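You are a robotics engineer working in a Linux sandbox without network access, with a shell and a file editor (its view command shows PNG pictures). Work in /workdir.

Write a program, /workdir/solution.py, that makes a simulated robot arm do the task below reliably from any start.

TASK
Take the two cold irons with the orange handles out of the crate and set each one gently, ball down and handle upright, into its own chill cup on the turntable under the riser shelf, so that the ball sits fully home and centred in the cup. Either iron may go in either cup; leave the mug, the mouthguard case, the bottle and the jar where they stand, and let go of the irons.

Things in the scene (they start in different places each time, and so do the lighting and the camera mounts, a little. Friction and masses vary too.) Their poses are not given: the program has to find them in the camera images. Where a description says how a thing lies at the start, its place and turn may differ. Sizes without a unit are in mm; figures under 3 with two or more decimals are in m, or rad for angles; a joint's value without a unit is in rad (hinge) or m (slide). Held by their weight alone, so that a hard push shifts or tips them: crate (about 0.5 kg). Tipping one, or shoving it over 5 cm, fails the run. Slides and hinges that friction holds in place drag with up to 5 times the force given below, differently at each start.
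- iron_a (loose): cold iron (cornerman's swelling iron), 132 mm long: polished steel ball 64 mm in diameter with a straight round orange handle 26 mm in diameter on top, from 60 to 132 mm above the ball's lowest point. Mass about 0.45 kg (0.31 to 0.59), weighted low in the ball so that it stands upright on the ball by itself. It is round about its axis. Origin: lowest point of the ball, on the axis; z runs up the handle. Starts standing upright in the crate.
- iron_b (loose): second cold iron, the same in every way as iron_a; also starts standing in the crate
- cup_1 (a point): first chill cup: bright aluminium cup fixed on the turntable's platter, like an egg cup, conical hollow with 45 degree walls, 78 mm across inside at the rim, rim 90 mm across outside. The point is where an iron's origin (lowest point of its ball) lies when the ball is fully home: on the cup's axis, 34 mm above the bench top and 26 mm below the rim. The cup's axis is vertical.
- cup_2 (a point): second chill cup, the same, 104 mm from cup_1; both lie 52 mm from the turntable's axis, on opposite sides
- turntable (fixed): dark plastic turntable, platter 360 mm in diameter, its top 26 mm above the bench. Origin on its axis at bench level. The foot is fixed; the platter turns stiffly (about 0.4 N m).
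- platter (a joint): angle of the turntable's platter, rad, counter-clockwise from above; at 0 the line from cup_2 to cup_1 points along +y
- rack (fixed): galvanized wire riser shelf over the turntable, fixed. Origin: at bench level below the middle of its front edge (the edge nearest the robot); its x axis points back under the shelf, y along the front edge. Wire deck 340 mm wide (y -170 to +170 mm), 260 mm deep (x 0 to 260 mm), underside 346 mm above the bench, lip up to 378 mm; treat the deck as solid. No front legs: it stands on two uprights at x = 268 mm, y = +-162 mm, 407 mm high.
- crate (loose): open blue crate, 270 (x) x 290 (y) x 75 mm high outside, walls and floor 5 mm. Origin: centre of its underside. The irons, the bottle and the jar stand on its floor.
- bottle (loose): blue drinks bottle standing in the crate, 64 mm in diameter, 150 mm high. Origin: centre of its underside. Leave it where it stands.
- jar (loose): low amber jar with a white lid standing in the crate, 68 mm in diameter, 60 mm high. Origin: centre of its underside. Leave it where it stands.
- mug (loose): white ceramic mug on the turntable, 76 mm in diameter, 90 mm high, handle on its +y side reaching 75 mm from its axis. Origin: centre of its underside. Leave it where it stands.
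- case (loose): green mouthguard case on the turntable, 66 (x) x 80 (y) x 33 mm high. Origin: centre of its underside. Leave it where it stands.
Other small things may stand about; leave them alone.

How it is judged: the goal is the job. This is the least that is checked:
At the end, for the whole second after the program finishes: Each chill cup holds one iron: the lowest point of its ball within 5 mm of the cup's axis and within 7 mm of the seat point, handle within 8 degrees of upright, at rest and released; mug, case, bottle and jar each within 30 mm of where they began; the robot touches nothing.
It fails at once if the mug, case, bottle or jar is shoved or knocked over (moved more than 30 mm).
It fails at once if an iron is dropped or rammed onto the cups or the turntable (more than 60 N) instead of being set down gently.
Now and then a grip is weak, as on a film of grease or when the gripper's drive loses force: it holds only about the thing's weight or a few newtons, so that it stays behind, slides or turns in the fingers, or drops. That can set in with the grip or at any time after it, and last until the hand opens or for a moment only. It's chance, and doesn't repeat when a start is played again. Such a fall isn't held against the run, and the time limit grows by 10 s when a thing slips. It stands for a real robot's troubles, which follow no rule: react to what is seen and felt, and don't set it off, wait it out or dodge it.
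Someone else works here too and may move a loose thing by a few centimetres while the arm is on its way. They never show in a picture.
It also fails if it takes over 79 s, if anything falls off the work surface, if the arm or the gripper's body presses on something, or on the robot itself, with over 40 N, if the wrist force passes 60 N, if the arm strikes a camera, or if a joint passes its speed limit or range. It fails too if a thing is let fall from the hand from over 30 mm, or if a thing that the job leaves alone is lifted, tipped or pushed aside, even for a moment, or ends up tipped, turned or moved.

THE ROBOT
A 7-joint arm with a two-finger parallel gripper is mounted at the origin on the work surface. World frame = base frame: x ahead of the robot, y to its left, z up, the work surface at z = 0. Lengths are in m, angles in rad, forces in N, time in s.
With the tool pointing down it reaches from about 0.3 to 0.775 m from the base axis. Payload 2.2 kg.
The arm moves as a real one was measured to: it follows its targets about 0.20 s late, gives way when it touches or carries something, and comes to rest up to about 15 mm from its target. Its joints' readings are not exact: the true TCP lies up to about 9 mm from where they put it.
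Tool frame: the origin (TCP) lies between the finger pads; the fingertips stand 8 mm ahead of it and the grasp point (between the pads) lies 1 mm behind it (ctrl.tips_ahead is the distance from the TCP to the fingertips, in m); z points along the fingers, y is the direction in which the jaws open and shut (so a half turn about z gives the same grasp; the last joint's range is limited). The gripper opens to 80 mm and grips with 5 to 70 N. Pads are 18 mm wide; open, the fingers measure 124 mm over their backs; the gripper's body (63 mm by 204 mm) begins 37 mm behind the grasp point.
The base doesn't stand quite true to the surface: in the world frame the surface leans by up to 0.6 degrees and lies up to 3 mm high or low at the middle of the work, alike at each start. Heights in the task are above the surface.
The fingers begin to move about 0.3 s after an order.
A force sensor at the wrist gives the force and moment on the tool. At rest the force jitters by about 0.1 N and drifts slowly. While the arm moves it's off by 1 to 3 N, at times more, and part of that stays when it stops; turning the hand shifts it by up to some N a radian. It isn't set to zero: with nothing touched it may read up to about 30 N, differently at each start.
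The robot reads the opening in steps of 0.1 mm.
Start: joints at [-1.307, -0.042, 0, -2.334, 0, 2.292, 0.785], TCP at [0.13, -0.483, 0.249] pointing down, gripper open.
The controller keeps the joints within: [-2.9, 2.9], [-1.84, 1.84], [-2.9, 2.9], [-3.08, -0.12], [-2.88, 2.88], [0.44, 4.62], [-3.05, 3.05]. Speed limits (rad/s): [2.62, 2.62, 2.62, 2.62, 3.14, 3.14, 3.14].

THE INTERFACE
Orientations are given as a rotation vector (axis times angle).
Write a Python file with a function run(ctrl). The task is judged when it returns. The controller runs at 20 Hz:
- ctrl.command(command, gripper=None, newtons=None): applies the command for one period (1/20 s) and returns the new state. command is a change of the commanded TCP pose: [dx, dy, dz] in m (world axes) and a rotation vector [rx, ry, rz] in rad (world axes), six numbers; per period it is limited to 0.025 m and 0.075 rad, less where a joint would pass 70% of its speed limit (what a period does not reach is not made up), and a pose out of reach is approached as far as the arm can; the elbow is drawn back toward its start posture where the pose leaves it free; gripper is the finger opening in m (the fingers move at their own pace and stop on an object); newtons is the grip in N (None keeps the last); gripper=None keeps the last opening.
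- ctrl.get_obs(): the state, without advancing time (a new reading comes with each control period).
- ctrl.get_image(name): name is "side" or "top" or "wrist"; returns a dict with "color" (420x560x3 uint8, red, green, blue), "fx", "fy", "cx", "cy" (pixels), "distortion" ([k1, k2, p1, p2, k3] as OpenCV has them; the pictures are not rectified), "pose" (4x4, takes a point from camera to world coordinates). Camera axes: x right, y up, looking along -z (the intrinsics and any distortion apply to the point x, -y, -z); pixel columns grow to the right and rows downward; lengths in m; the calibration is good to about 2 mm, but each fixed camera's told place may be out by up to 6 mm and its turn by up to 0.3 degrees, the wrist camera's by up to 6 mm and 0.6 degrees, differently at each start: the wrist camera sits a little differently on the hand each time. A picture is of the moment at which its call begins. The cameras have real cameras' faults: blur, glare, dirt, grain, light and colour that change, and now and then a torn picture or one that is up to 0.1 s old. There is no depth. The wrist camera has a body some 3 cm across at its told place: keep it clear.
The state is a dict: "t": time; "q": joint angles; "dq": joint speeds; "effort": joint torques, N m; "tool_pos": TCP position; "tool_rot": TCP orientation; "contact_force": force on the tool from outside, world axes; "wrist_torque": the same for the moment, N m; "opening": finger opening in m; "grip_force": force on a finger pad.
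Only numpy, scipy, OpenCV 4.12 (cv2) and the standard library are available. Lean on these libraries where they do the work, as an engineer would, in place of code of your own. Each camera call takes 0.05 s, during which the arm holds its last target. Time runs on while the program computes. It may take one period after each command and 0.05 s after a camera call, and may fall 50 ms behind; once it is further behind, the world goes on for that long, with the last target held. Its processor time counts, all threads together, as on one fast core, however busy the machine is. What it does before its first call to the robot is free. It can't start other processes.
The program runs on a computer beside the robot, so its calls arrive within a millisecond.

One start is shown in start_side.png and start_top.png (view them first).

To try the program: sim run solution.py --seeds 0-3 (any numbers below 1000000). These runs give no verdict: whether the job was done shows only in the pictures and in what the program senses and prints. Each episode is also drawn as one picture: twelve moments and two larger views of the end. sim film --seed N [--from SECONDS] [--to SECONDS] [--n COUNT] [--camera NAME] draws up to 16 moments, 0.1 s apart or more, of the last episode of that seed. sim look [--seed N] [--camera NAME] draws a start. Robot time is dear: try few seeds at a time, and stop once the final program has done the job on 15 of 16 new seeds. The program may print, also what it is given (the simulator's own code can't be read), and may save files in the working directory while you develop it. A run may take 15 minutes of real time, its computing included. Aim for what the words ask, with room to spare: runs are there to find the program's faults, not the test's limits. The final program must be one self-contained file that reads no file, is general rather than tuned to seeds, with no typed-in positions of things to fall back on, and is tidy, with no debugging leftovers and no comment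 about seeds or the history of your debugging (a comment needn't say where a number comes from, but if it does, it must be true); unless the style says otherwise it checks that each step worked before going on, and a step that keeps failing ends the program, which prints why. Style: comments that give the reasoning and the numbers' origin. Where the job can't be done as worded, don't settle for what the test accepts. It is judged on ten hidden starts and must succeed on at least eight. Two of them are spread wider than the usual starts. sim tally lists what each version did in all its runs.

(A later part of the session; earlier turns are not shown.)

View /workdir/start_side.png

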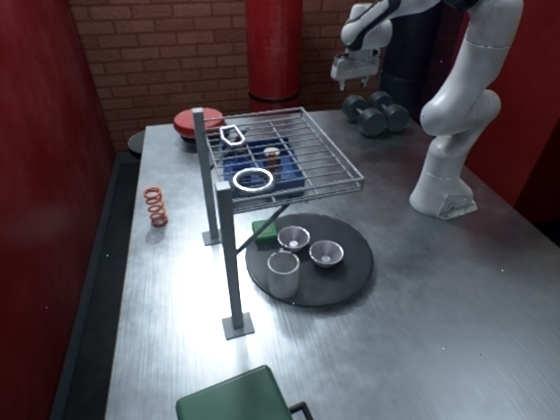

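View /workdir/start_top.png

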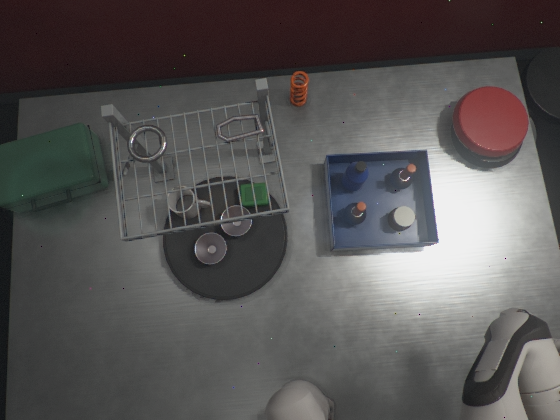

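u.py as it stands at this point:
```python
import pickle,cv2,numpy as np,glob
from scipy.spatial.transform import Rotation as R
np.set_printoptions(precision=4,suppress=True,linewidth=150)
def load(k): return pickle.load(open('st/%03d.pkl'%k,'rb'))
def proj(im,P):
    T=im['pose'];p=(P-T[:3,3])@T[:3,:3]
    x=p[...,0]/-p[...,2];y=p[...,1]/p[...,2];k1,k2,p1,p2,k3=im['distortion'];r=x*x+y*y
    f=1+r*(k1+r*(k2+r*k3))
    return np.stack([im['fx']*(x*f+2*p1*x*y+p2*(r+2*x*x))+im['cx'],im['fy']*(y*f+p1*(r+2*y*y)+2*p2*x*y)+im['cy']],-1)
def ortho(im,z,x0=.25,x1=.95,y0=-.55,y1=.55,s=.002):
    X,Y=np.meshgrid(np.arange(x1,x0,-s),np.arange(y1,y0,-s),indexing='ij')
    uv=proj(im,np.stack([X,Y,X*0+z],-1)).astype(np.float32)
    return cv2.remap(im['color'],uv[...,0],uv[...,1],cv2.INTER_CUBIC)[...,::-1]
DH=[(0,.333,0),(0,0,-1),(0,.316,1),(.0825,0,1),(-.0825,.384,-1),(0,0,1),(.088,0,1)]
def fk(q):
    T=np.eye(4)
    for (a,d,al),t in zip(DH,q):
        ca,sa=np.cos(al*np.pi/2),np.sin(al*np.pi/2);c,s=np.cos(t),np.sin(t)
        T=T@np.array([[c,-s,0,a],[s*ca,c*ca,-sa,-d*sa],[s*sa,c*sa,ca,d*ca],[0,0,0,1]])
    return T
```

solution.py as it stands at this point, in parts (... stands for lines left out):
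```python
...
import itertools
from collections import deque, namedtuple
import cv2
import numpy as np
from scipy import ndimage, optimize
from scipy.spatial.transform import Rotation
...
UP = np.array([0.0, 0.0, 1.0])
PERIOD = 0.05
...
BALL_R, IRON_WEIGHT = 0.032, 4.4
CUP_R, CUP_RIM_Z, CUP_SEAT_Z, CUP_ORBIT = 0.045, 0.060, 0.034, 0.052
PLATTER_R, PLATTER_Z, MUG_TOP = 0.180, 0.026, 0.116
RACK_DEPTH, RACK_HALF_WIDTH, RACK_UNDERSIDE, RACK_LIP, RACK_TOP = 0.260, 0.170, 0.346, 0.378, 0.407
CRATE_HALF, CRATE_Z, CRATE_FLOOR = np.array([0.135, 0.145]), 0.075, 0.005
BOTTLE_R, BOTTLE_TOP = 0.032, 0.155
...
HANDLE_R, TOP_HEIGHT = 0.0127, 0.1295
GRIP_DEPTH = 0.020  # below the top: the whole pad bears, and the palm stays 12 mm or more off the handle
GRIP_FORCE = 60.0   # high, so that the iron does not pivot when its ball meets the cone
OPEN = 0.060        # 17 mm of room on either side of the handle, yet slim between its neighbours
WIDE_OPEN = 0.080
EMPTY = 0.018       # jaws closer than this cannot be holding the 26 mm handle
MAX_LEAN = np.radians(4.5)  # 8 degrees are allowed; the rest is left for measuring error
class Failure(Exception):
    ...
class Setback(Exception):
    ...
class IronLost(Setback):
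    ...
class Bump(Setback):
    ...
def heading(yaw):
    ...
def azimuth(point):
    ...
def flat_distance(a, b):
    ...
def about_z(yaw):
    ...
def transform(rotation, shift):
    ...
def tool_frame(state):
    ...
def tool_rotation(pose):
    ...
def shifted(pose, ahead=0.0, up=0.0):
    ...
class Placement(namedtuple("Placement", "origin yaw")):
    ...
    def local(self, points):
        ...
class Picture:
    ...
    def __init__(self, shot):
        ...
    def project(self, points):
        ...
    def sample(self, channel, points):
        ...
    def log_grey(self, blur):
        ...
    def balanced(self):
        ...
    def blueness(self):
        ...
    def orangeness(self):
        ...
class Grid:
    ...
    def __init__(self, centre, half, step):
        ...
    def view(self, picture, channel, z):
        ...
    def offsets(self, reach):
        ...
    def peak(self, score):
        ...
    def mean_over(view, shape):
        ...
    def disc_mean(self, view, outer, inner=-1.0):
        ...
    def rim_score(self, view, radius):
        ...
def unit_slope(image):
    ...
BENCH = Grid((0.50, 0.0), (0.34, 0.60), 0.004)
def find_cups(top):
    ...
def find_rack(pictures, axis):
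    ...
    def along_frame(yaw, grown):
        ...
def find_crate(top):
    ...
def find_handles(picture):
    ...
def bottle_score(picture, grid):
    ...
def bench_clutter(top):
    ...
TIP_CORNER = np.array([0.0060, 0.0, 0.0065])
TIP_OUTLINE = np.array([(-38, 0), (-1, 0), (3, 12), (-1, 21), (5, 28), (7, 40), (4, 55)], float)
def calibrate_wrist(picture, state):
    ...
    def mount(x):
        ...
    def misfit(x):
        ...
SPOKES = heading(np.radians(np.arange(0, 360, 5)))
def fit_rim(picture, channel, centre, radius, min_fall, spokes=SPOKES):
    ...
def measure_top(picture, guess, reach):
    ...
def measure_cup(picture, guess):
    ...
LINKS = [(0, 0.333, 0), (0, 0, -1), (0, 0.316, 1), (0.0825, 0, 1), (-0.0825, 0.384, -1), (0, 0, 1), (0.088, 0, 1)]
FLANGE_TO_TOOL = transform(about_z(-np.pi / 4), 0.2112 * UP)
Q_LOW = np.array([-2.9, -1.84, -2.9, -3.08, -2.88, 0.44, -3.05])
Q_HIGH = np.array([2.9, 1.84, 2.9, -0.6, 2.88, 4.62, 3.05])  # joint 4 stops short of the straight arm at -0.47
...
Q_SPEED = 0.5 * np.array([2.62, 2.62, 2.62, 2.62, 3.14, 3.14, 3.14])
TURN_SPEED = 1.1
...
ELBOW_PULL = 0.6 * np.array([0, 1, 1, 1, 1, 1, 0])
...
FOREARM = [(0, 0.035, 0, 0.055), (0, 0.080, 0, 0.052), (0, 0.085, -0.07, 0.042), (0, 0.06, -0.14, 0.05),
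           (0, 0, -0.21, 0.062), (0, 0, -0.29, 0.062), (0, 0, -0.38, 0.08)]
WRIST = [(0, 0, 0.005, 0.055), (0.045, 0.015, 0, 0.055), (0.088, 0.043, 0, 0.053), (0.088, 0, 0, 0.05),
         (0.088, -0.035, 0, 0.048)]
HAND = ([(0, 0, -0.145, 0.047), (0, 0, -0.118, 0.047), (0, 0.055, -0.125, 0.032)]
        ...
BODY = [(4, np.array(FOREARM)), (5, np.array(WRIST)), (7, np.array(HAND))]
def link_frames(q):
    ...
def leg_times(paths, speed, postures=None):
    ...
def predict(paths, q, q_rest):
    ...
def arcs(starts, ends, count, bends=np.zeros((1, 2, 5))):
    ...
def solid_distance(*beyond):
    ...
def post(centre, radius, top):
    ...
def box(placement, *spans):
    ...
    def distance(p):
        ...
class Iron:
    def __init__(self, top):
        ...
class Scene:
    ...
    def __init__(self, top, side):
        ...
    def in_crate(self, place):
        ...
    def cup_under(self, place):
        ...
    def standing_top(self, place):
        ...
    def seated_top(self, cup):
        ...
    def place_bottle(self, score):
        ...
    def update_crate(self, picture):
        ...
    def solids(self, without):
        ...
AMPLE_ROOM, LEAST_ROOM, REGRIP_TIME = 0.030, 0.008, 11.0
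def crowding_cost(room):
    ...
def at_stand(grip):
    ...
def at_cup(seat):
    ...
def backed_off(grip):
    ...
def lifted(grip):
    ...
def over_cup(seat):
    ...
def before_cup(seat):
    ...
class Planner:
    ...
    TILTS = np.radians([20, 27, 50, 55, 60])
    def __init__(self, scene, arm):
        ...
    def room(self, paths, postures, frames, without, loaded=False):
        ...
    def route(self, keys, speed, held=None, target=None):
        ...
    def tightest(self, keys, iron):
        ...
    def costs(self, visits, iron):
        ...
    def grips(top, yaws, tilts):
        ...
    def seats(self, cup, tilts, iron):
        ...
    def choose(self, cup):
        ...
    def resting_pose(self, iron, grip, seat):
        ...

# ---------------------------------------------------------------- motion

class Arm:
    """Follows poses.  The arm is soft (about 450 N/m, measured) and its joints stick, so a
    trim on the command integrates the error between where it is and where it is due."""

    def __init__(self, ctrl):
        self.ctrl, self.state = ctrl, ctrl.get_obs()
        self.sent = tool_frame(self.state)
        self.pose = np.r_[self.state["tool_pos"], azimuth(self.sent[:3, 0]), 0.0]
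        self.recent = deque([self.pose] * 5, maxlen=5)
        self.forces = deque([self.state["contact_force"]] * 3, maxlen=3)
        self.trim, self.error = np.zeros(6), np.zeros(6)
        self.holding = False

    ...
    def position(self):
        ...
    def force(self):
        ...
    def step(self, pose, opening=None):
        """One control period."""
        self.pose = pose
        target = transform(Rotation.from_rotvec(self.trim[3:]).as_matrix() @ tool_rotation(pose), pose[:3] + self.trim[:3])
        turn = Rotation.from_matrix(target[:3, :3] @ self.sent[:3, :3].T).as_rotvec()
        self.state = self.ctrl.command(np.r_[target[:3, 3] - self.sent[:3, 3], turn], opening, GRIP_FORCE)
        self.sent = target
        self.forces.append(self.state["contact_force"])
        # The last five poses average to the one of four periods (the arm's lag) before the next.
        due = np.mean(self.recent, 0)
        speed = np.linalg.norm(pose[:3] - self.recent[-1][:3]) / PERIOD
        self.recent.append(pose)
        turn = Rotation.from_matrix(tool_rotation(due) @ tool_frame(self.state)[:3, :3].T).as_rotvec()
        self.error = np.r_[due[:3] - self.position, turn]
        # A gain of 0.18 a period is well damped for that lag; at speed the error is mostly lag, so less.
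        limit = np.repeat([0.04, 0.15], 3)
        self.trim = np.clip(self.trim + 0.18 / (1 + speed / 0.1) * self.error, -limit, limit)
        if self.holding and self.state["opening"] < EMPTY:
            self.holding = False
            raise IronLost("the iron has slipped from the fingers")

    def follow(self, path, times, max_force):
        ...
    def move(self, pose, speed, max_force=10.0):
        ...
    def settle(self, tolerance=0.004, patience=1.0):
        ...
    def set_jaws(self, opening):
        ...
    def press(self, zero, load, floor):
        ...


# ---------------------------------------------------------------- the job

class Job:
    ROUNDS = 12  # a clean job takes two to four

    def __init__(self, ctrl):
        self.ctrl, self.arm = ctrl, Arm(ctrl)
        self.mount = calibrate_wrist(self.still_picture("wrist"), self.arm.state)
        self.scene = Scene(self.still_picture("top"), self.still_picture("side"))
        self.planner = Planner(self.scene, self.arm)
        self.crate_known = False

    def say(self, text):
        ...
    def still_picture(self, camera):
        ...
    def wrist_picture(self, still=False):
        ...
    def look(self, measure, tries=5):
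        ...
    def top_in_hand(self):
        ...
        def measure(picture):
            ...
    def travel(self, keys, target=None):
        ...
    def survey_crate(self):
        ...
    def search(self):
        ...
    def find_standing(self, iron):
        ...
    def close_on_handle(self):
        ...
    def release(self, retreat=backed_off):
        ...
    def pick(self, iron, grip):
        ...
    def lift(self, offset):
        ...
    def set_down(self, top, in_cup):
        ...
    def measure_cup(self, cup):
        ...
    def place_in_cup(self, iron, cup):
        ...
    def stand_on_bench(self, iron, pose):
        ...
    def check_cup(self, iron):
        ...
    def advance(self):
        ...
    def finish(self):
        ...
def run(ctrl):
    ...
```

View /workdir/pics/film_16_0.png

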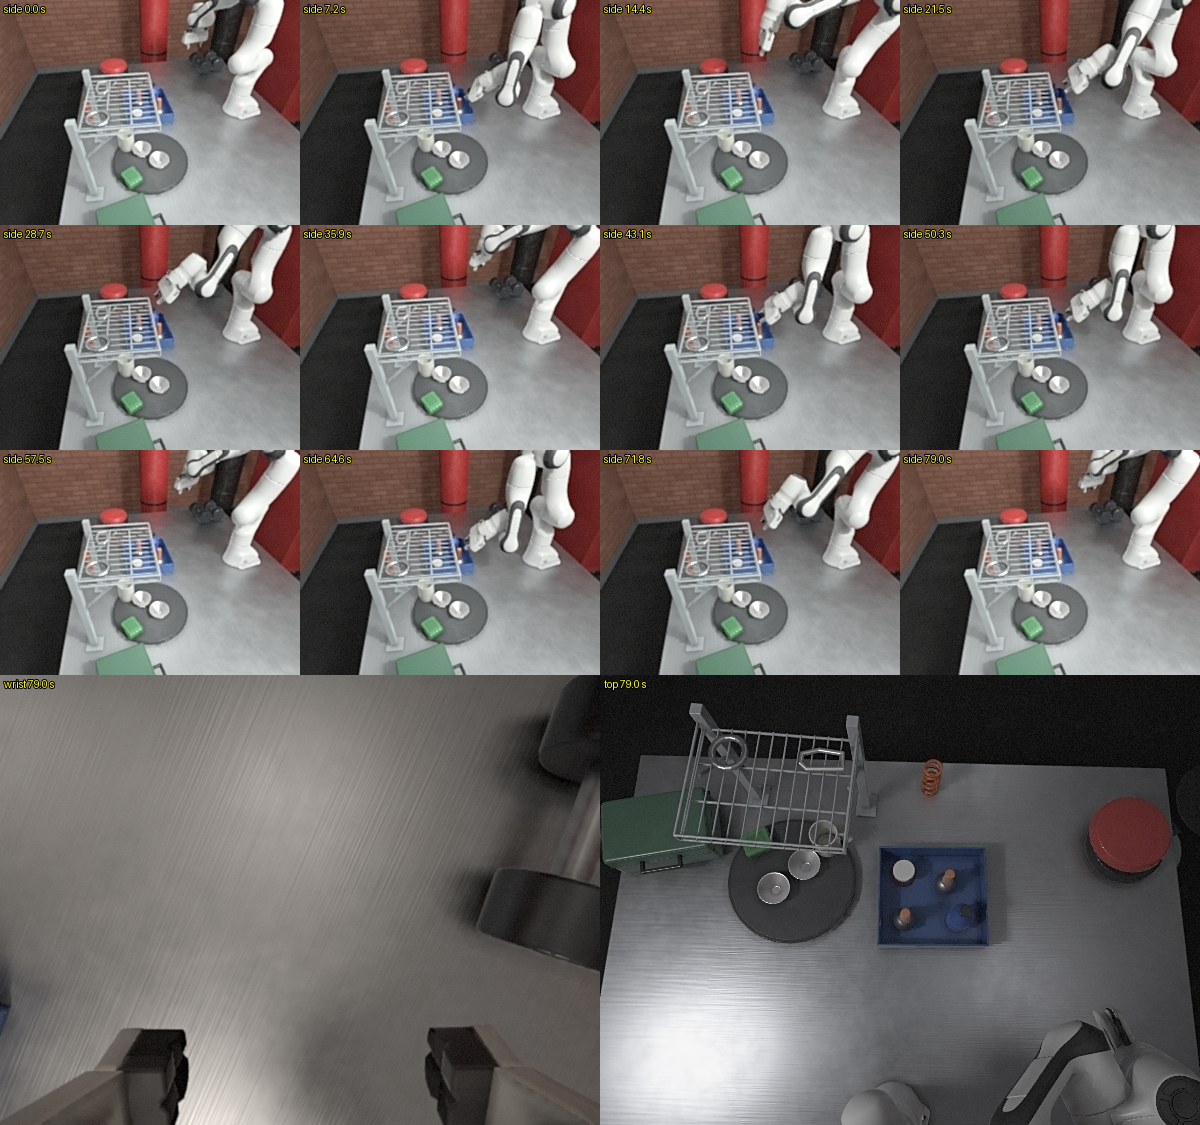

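```bash
cd /workdir; cat > t13.py <<'E'
from u import *
from scipy.optimize import least_squares
D=[]
for k in('300619','298437'):
    L=pickle.load(open('logs/%s.pkl'%k,'rb'))['log']
    t=np.array([l['t'] for l in L]);c=L[0]['tool_pos']+np.cumsum([l['cmd'][:3] for l in L],0);p=np.array([l['tool_pos'] for l in L])
    T=np.arange(t[0],t[-1],.05);i=np.minimum(np.searchsorted(t,T-1e-3),len(t)-1);ok=np.abs(t[i]-T)<.026
    i=np.where(ok,i,i-1)
    for a,b in((1,9),(29.9,33),(26.9,30)):
        m=(T>a)&(T<b);D.append((c[i][m],p[i][m],ok[m]))
def sim(c,x0,P):
    w,z,f,d,b=P;x=x0.copy();v=0*x;o=[]
    for n in range(len(c)):
        for s in range(5):
            tt=n+(s+.5)/5-d;k=int(np.floor(tt));fr=tt-k;u=c[max(k-1,0)]*(1-fr)+c[max(k,0)]*fr if tt>0 else c[0]
            v=v+.01*(w*w*(u-x)-2*z*w*v);sp=np.linalg.norm(v);v=v*max(0,1-.01*w*w*f/(sp+1e-9));x=x+.01*v
        o.append(x)
    return np.array(o)
def res(P): return np.concatenate([((sim(c,p[0],P)-p)[ok]).ravel() for c,p,ok in D])*1000
for P0 in([10,.8,.004,.5,0],[20,1.5,.004,.2,0]):
    f=least_squares(res,P0,diff_step=.02,bounds=([1,.1,0,0,-1],[50,5,.03,4,1]),x_scale=[5,.3,.002,.5,1]);print(f.x,np.sqrt(np.mean(f.fun**2)))
log,_=pickle.load(open('e1.pkl','rb'));D=[(np.array([l['cp'] for l in log[:400]]),np.array([l['tool_pos'] for l in log[:400]]),np.ones(400,bool))]
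f=least_squares(res,P0,diff_step=.02,bounds=([1,.1,0,0,-1],[50,5,.03,4,1]),x_scale=[5,.3,.002,.5,1]);print(f.x,np.sqrt(np.mean(f.fun**2)))
E
python3 t13.py
```

View /workdir/pics/part_0_0.png

```text
[8.5848 0.546  0.0125 0.7587 0.    ] 7.717281177504877
[8.5659 0.5469 0.0125 0.7495 0.    ] 7.717306007394916
[11.382   0.5426  0.0035  1.9004  0.    ] 3.887319951107581
```

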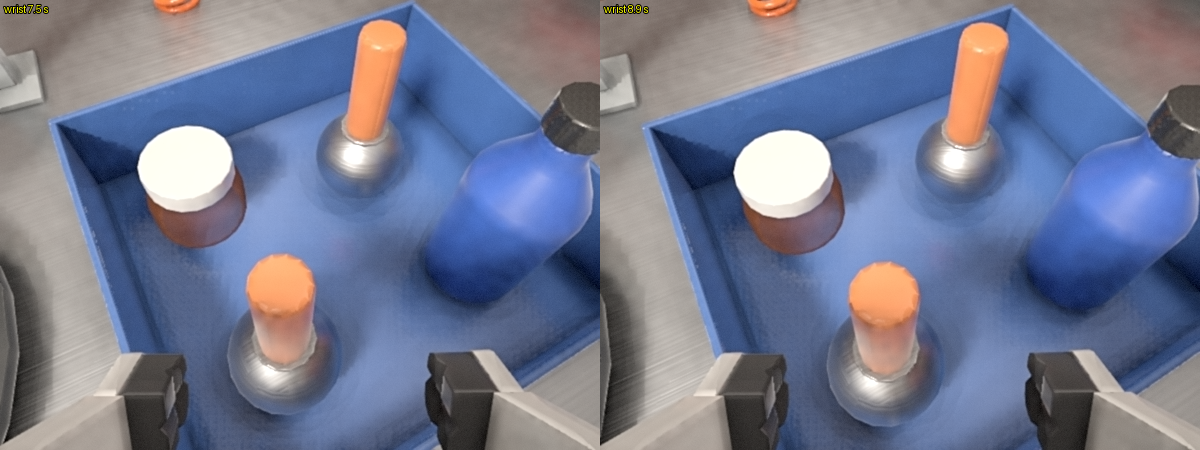

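```bash
cd /workdir; cat > t14.py <<'E'
import numpy as np
from scipy import ndimage,optimize
rng=np.random.default_rng(0);N=60
w=rng.uniform(8,13,N);z=rng.uniform(.45,.7,N);f=rng.uniform(.002,.008,N);d=rng.uniform(1.0,1.9,N);b0=rng.uniform(-1,1,N)*f;b1=rng.normal(0,.003,N)
def run(G,dist,speed,ramp):
    ki,kp,kd,ff,vs=G;T=dist/speed;h=ramp//2
    r=ndimage.uniform_filter1d(np.clip(np.arange(-h,T/.05+h+2)*.05,0,T)*speed,ramp,mode='nearest')[1:];n0=len(r);r=np.r_[r,[dist]*30]
    x=np.zeros(N);v=x*0;I=b0.copy();e=x*0;ep=e;C=[I.copy()]*4;rec=[0]*5;X=[]
    for k,rk in enumerate(r):
        sp=(rk-rec[-1])/.05
        C.append(rk+I+kp*e+kd*(e-ep)+ff*sp/(abs(sp)+.01))
        for s in range(5):
            tt=(s+.5)/5-d+1;A=np.array(C[-4:]);pos=np.clip(2+tt,0,3);i=np.minimum(pos.astype(int),2);u=A[i,np.arange(N)]*(1-pos+i)+A[i+1,np.arange(N)]*(pos-i)
            u=A[0]*0+u+b1*rk/dist
            v=v+.01*(w*w*(u-x)-2*z*w*v);v=np.sign(v)*np.maximum(abs(v)-.01*w*w*f,0);x=x+.01*v
        due=np.mean(rec[-5:]);rec.append(rk);ep=e;e=due-x;I=I+ki/(1+abs(sp)/vs)*e;X.append(x)
    X=np.array(X);E=np.abs(X[n0+3:]-dist)
    return n0*.05,(X.max(0)-dist).clip(0).mean()*1000,E[:6].mean()*1000,E[6:].mean()*1000
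M=[(.075,.09),(.3,.35),(.025,.08),(.005,.09)]
def J(G,ramp): return sum(.5*a[1]+a[2]+a[3] for a in(run(G,*m,ramp) for m in M))
np.set_printoptions(precision=3,suppress=True)
print('now',[np.round(run([.18,0,0,0,.1],*m,9),1) for m in M])
for ramp in(9,11,13):
    o=optimize.minimize(lambda g:J(np.abs(g)*[.1,.5,1,.004,.05],ramp),np.ones(5),method='Nelder-Mead',options=dict(maxfev=250));G=np.abs(o.x)*[.1,.5,1,.004,.05]
    print(ramp,G,round(o.fun,1),[np.round(run(G,*m,ramp),1) for m in M])
E
python3 t14.py
```

```text
now [array([1.3, 0.5, 1.1, 0.4]), array([1.4, 1.4, 3.2, 1. ]), array([0.8, 0.8, 1. , 0.7]), array([0.6, 0.7, 1.4, 0.7])]
9 [0.461 1.246 1.73  0.001 0.024] 2.3 [array([1.3, 0.1, 0.3, 0.1]), array([1.4, 0.1, 0.8, 0.1]), array([0.8, 0.1, 0.3, 0.1]), array([0.6, 0.1, 0.3, 0.1])]
11 [0.444 1.237 1.846 0.001 0.157] 2.2 [array([1.4, 0.1, 0.4, 0.1]), array([1.5, 0.2, 0.9, 0.1]), array([0.9, 0.1, 0.3, 0.1]), array([0.6, 0.1, 0.2, 0.1])]
13 [0.526 1.237 1.625 0.001 0.029] 1.8 [array([1.5, 0.1, 0.2, 0.1]), array([1.6, 0.1, 0.6, 0.1]), array([1. , 0.1, 0.2, 0.1]), array([0.8, 0.1, 0.1, 0.1])]
```

```bash
cd /workdir; sed -i 's/z=rng.uniform(.45,.7,N);f=rng.uniform(.002,.008,N)/z=rng.uniform(.45,1.9,N);f=rng.uniform(.003,.011,N)/' t14.py; python3 t14.py
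python3 - <<'E'
s=open('solution.py').read()
def rep(a,b):
    global s
    assert s.count(a)==1,a
    s=s.replace(a,b)
rep('''        target = transform(Rotation.from_rotvec(self.trim[3:]).as_matrix() @ tool_rotation(pose), pose[:3] + self.trim[:3])
''','''        lead = self.trim + self.push
        target = transform(Rotation.from_rotvec(lead[3:]).as_matrix() @ tool_rotation(pose), pose[:3] + lead[:3])
''')
rep('''        self.error = np.r_[due[:3] - self.position, turn]
        # A gain of 0.18 a period is well damped for that lag; at speed the error is mostly lag, so less.
        limit = np.repeat([0.04, 0.15], 3)
        self.trim = np.clip(self.trim + 0.18 / (1 + speed / 0.1) * self.error, -limit, limit)
''','''        before, self.error = self.error, np.r_[due[:3] - self.position, turn]
        limit = np.repeat([0.04, 0.15], 3)
        self.trim = np.clip(self.trim + self.KI / (1 + speed / self.VS) * self.error, -limit, limit)
        self.push = np.clip(self.KP * self.error + self.KD * (self.error - before), -limit / 2, limit / 2)
''')
rep("self.trim, self.error = np.zeros(6), np.zeros(6)","self.trim, self.push, self.error = np.zeros((3, 6))")
rep('''    def __init__(self, ctrl):
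        self.ctrl, self.state =''','''    KI, KP, KD, VS = 0.18, 0, 0, 0.1

    def __init__(self, ctrl):
        self.ctrl, self.state =''')
open('solution.py','w').write(s)
E
cat solution.py > e2.py; cat >> e2.py <<'E'
import pickle
def run(ctrl):
    np.set_printoptions(precision=1,suppress=True,linewidth=200)
    job=Job(ctrl);A=job.arm;job.survey_crate();iron,grip,rest=job.planner.choose(0);A.step(A.pose,OPEN);job.travel(at_stand(grip),iron)
    pickle.dump(([ctrl.get_image('wrist') for i in range(3)],job.mount,iron.top),open('/workdir/e2.pkl','wb'))
    hi=np.r_[.52,-.03,.30,0.0,np.radians(50)];job.travel(hi)
    for G in[(.18,0,0,.1),(.2,.6,.6,.05),(.3,1.,1.2,.05),(.4,1.4,1.8,.03),(.25,1.4,1.4,.02)]:
        A.KI,A.KP,A.KD,A.VS=G;print(G)
        a=shifted(hi,.05,-.05);b=np.r_[.55,-.25,.26,-.2,hi[4]]
        for goal,v in((a,.09),(shifted(a,up=.004),.09),(b,.3),(shifted(b,.07,-.015),.08),(shifted(b,.07,-.04),.09),(hi,.3)):
            A.move(goal,v);E=[];Rr=[]
            for i in range(15): A.step(goal);E.append(np.linalg.norm(A.position-goal[:3])*1000);Rr.append(np.degrees(np.linalg.norm(A.error[3:])))
            print('  ',np.array(E[::2]),np.array(Rr[::2]))
E
sim run e2.py --seeds 0
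```

```text
now [array([1.3, 6.5, 5.6, 4.8]), array([ 1.4, 18.9, 13.7, 10.5]), array([0.8, 3.8, 2.2, 3.6]), array([0.6, 1.2, 2.3, 1.2])]
9 [0.416 2.161 0.512 0.007 0.003] 5.6 [array([1.3, 0.3, 0.7, 0.3]), array([1.4, 1.1, 1.2, 0.8]), array([0.8, 0.2, 0.6, 0.2]), array([0.6, 0. , 0.8, 0.1])]
11 [0.264 1.99  2.409 0.002 0.01 ] 6.4 [array([1.4, 0.3, 0.8, 0.4]), array([1.5, 1. , 1.1, 0.9]), array([0.9, 0.2, 0.8, 0.3]), array([0.6, 0. , 0.9, 0.3])]
13 [0.515 2.211 1.273 0.004 0.001] 4.1 [array([1.5, 0.2, 0.6, 0.2]), array([1.6, 0.8, 0.8, 0.6]), array([1. , 0.2, 0.5, 0.2]), array([0.8, 0.1, 0.5, 0.1])]
seed 0: ran (64.81 s, 0.36 s of it while the program computed)
  peaks (forces smoothed over 0.04 s; joint_speed as a share of its limit): {'wrist_N': 5.06, 'joint_speed': 0.54}
  printed:
    (0.18, 0, 0, 0.1)
       [5.3 8.5 9.2 9.  8.9 8.5 7.8 7.3] [0.4 0.3 0.2 0.1 0.2 0.2 0.5 0.8]
       [2.9 3.2 3.3 3.3 3.1 2.9 2.7 2.6] [0.7 0.6 0.4 0.4 0.4 0.4 0.3 0.3]
       [7.1 6.8 4.1 4.7 7.  7.6 6.6 5.1] [0.8 0.6 0.2 0.4 0.7 0.8 0.8 0.8]
       [3.  6.1 7.2 7.6 8.1 8.7 8.5 7.4] [0.1 0.3 0.4 0.5 0.6 0.6 0.6 0.5]
       [8.3 7.  5.9 5.7 6.  5.5 4.  2.2] [1.2 0.9 0.6 0.3 0.2 0.1 0.1 0.3]
       [ 4.   8.5 10.6 11.3 11.9 11.7 10.8  9.2] [0.6 0.6 0.8 1.  1.1 1.1 0.8 0.7]
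    (0.2, 0.6, 0.6, 0.05)
       [3.6 4.7 4.6 4.6 4.5 4.5 4.4 4.1] [0.4 0.4 0.3 0.2 0.2 0.1 0.1 0.2]
       [1.2 1.3 1.2 1.  0.8 0.6 0.5 0.3] [0.6 0.7 0.6 0.4 0.3 0.3 0.3 0.2]
       [6.3 4.1 1.4 4.  3.8 1.5 1.5 1.6] [0.4 0.3 0.2 0.5 0.5 0.3 0.4 0.3]
       [1.6 2.9 3.1 3.7 4.4 4.8 4.1 2.9] [0.1 0.1 0.2 0.2 0.3 0.3 0.2 0.1]
       [2.3 3.7 3.  2.6 2.7 2.3 1.6 1.5] [0.6 0.5 0.3 0.1 0.1 0.1 0.  0.1]
       [2.  4.4 4.5 4.9 4.8 4.3 4.2 3.6] [0.6 0.7 0.6 0.6 0.5 0.3 0.2 0.2]
    (0.3, 1.0, 1.2, 0.05)
       [2.6 3.6 3.2 3.3 3.4 3.1 2.9 2.8] [0.3 0.3 0.2 0.1 0.  0.1 0.3 0.3]
       [1.4 2.  0.8 1.  0.5 1.2 1.  0.7] [0.6 0.4 0.2 0.  0.1 0.1 0.1 0. ]
       [3.4 1.1 3.7 3.8 0.8 3.1 1.2 2.9] [0.2 0.1 0.4 0.4 0.2 0.4 0.2 0.2]
       [1.9 3.6 3.1 3.  4.1 4.2 3.7 3.4] [0.1 0.2 0.2 0.2 0.3 0.2 0.2 0.2]
       [3.9 5.1 2.7 0.2 0.7 0.9 1.3 2. ] [0.5 0.4 0.1 0.2 0.2 0.3 0.3 0.3]
       [1.2 4.5 4.3 4.7 3.3 3.8 2.4 2. ] [0.4 0.4 0.5 0.7 0.2 0.3 0.2 0.2]
    (0.4, 1.4, 1.8, 0.03)
       [ 5.7  3.5  9.3  2.9  9.3  7.4  6.9 11.7] [0.6 0.2 0.6 0.5 1.2 0.6 0.9 1.2]
       [ 0.8 10.1  4.9  9.3 10.   4.1 12.4  2.3] [0.3 1.2 0.4 1.  1.1 0.7 1.3 0.2]
       [12.7 12.8  6.7  9.8  4.6  4.8  6.1  1.9] [1.6 1.1 2.1 1.2 1.3 1.3 1.2 1.1]
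       [3.4 3.9 4.3 7.3 3.3 9.  4.8 7.2] [0.4 0.7 0.2 0.8 0.4 0.8 0.5 0.7]
       [11.9  2.1 14.8 11.6  6.5 17.9  6.9 12.4] [0.7 0.5 1.1 0.8 0.8 1.3 0.2 1.3]
       [10.9 16.6  3.5 18.9 13.5  5.1 11.5  5.4] [1.  1.4 1.1 1.9 1.1 0.9 1.  0.8]
    (0.25, 1.4, 1.4, 0.02)
       [ 7.1  7.8  5.5 11.6  3.1 10.1  6.9  8.3] [0.8 0.8 0.4 1.  0.1 1.1 0.8 0.7]
       [11.3  0.8 10.9  6.3  7.5  9.1  3.8 11.9] [1.2 0.6 1.1 0.6 1.  1.1 0.3 1. ]
       [ 8.6  4.7 15.3 10.5  6.8 14.7  2.1 15.8] [1.2 0.2 1.2 0.6 1.2 1.7 0.3 1.5]
       [6.4 5.2 6.7 7.8 1.7 6.8 4.7 4.9] [0.7 0.6 0.5 0.4 0.2 0.6 0.3 0.3]
       [8.6 2.5 8.5 8.  4.3 9.8 2.2 8.9] [0.8 0.5 0.7 0.6 0.5 0.8 0.3 0.7]
       [13.9  1.9 13.8  6.7  9.2 12.2  2.8 13.5] [1.2 0.2 1.3 0.4 1.3 1.2 0.6 1.4]
seed 0 drawn, picture: /workdir/pics/film_17_0.png
1 run
```

```bash
cd /workdir; cat > t15.py <<'E'
from u import pickle
from solution import *
import solution as S
np.set_printoptions(precision=4,suppress=True)
shots,M,top=pickle.load(open('e2.pkl','rb'));P=Picture(shots[0]);P.pose=P.pose@M
g=S.fit_rim
def f(p,c,ce,r,m,sp):
    o=g(p,c,ce,r,m,sp);print(ce,m,len(sp),o);return o
S.fit_rim=f
print(top,measure_top(P,top,.05))
cv2.imwrite('o.png',np.uint8(np.hstack([P.rgb[...,::-1],np.clip(P.orangeness()*700,0,255)[...,None].repeat(3,2)])))
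E
python3 t15.py
python3 - <<'E'
s=open('solution.py').read()
s=s.replace("KI, KP, KD, VS = 0.18, 0, 0, 0.1","KI, KP, KD, VS, FF, LEAK = 0.2, .6, .6, 0.05, 0, 0")
s=s.replace("lead = self.trim + self.push\n","v = (pose - self.recent[-1])[:3] / PERIOD\n        lead = self.trim + self.push + np.r_[self.FF * v / (np.linalg.norm(v) + 0.01), 0, 0, 0]\n        self.trim = self.trim * (1 - self.LEAK * np.linalg.norm(v) / (np.linalg.norm(v) + 0.02))\n")
s+='''
def run(ctrl):
    np.set_printoptions(precision=1,suppress=True,linewidth=200)
    job=Job(ctrl);A=job.arm;job.travel(np.r_[.52,-.1,.35,-0.2,.3])
    hi=np.r_[.52,-.03,.30,0.0,np.radians(50)];job.travel(hi)
    for G in[(.25,.6,.5,.004,0,0),(.25,.6,.5,.004,.004,0),(.25,.6,.5,.004,.005,.15),(.25,.6,0,.004,0,.15),(.3,.7,1.,.01,.003,.05),(.25,.5,.5,.02,.008,0)]:
        A.KI,A.KP,A.KD,A.VS,A.FF,A.LEAK=G;print(G)
        a=shifted(hi,.05,-.05);b=np.r_[.55,-.25,.26,-.2,hi[4]]
        for goal,v in((a,.09),(shifted(a,up=.004),.09),(b,.3),(shifted(b,.07,-.015),.08),(shifted(b,.07,-.04),.09),(hi,.3)):
            u=(goal-A.pose)[:3];u/=np.linalg.norm(u);A.move(goal,v);E=[];Rr=[];O=[]
            for i in range(13): A.step(goal);E.append(np.linalg.norm(A.position-goal[:3])*1000);O.append((A.position-goal[:3])@u*1000);Rr.append(np.degrees(np.linalg.norm(A.error[3:])))
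            print('  ',np.array(E[::2]),np.array(O[::4]),np.array(Rr[::4]))
'''
open('e2.py','w').write(s)
E
sim run e2.py --seeds 0
```

View /workdir/o.png

```text
[ 0.4885 -0.012   0.1345] 0.027360718697309494 43 None
[ 0.496  -0.024   0.1345] None
seed 0: ran (68.67 s, 0.27 s of it while the program computed)
  peaks (forces smoothed over 0.04 s; joint_speed as a share of its limit): {'wrist_N': 2.27, 'joint_speed': 0.52}
  printed:
    (0.25, 0.6, 0.5, 0.004, 0, 0)
       [2.1 0.7 0.4 0.6 0.7 0.7 0.9] [-1.9  0.1 -0.1 -0. ] [0.4 0.2 0.2 0.3]
       [3.6 3.2 2.9 2.6 2.3 2.6 3. ] [-3.3 -2.4 -0.6  1.5] [0.4 0.3 0.4 0.6]
       [6.3 5.1 2.5 3.8 4.1 1.4 1.4] [ 0.2 -0.4 -3.8  1.3] [0.7 0.3 0.2 0.6]
       [1.4 0.7 1.3 2.4 3.3 4.  3.7] [-1.1  1.1  2.5  3.1] [0.2 0.1 0.2 0.2]
       [1.5 2.6 2.2 2.4 2.  1.5 1.4] [1.5 1.2 0.3 1.2] [0.8 0.3 0.1 0. ]
       [3.7 2.  1.  2.6 2.7 1.3 2.2] [-1.5  0.1 -1.5  2. ] [0.8 0.6 0.2 0.2]
    (0.25, 0.6, 0.5, 0.004, 0.004, 0)
       [4.5 3.4 2.4 2.1 1.9 1.2 0.4] [-2.1 -1.9 -1.9 -0.3] [0.9 0.4 0.1 0. ]
       [3.2 3.3 3.3 3.2 2.7 2.4 2.7] [-2.5 -2.5 -1.7  1. ] [0.3 0.3 0.4 0.6]
       [6.3 4.5 4.7 7.3 5.6 1.3 2.7] [ 0.4 -4.  -5.5  2.5] [0.3 0.5 0.5 0.7]
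       [1.  1.8 2.  2.8 3.7 3.7 2.6] [0.8 1.9 2.3 2.2] [0.2 0.2 0.3 0.1]
       [2.9 2.8 1.6 1.8 2.  1.6 1.4] [ 2.7  1.3  0.1 -0.5] [0.8 0.3 0.1 0.1]
       [3.8 2.8 2.4 4.6 3.5 1.3 2.9] [ 0.3 -1.1 -2.2  2.9] [0.8 0.7 0.3 0.4]
    (0.25, 0.6, 0.5, 0.004, 0.005, 0.15)
       [3.8 3.1 1.7 0.8 0.7 0.7 0.7] [-0.3 -0.4 -0.6 -0.6] [0.8 0.4 0.1 0.1]
       [2.5 2.5 2.5 2.4 2.  1.2 1. ] [-2.3 -2.3 -1.8  0.3] [0.2 0.2 0.3 0.4]
       [4.4 3.  4.5 7.4 5.1 0.9 3.8] [ 1.1 -4.3 -5.   3.4] [0.4 0.5 0.4 0.5]
       [3.3 2.8 2.3 1.7 1.1 1.1 1.1] [-2.8 -1.2 -0.6  0. ] [0.2 0.1 0.1 0.1]
       [2.3 2.1 1.7 2.3 2.5 1.9 1.2] [ 2.   0.6 -0.1  1. ] [0.7 0.2 0.1 0. ]
       [4.7 2.3 2.8 4.4 2.3 1.8 3.5] [-0.8 -2.6 -2.   2.8] [0.5 0.3 0.4 0.5]
    (0.25, 0.6, 0, 0.004, 0, 0.15)
       [4.5 3.2 1.4 0.7 1.2 0.9 0.3] [-1.9 -0.3 -0.6 -0.2] [0.8 0.4 0.1 0.1]
       [3.8 3.5 3.2 2.5 1.8 2.1 2.2] [-3.8 -2.8 -0.3  1.4] [0.2 0.3 0.5 0.5]
       [4.5 2.9 1.6 4.5 5.  2.2 2.2] [-1.3 -1.4 -4.6  1.9] [0.4 0.1 0.3 0.5]
       [4.8 3.  2.  1.6 1.6 1.4 1.7] [-4.5 -1.   0.7  0.9] [0.2 0.1 0.1 0.1]
       [1.4 1.8 1.6 2.1 2.  1.4 1.5] [ 0.2  0.8 -0.1  1.4] [0.7 0.3 0.1 0.1]
       [5.4 2.4 1.2 2.6 2.4 1.  2.5] [-3.  -1.  -1.9  2.1] [0.5 0.2 0.2 0.4]
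    (0.3, 0.7, 1.0, 0.01, 0.003, 0.05)
       [3.1 2.  0.8 0.5 0.5 0.5 0.5] [-1.  -0.3 -0.4 -0.5] [0.6 0.2 0.  0.1]
       [2.6 2.7 2.7 2.4 1.7 1.4 1.6] [-2.3 -2.2 -1.1  0.7] [0.3 0.3 0.3 0.3]
       [3.9 2.1 4.2 5.9 3.  1.8 2.8] [ 0.  -4.2 -2.8  2.5] [0.3 0.4 0.2 0.4]
       [1.7 1.3 1.3 1.6 1.5 2.1 2.7] [-1.4  0.3  1.   1.3] [0.1 0.1 0.1 0.2]
       [2.2 1.9 1.7 2.3 2.1 1.5 1.3] [2.  0.3 0.5 1.1] [0.7 0.1 0.1 0.1]
       [3.1 1.7 2.1 3.3 1.5 2.2 2.8] [-1.1 -1.3 -0.4  2.7] [0.4 0.3 0.3 0.3]
    (0.25, 0.5, 0.5, 0.02, 0.008, 0)
       [3.1 2.3 1.4 1.  1.  1.1 1.1] [1.3 1.  1.  1.1] [0.6 0.2 0.1 0. ]
       [2.9 2.6 1.9 1.4 1.2 1.  0.9] [ 2.3  1.  -0.2 -0.5] [0.8 0.5 0.3 0. ]
       [6.7 4.1 5.4 7.7 6.1 3.2 0.7] [ 2.4 -5.1 -5.9  0.1] [0.4 0.7 0.6 0.3]
       [2.  2.3 2.7 3.9 3.8 2.4 2. ] [1.8 2.3 2.3 1.7] [0.1 0.4 0.3 0.2]
       [3.4 2.8 1.7 1.6 1.5 0.8 1.2] [ 2.3  0.8 -0.1 -0.8] [0.7 0.2 0.1 0.1]
       [4.1 3.7 5.7 7.9 5.1 2.2 4. ] [ 1.1 -3.  -2.7  3.6] [0.8 0.8 0.4 0.6]
seed 0 drawn, picture: /workdir/pics/film_18_0.png
1 run
```

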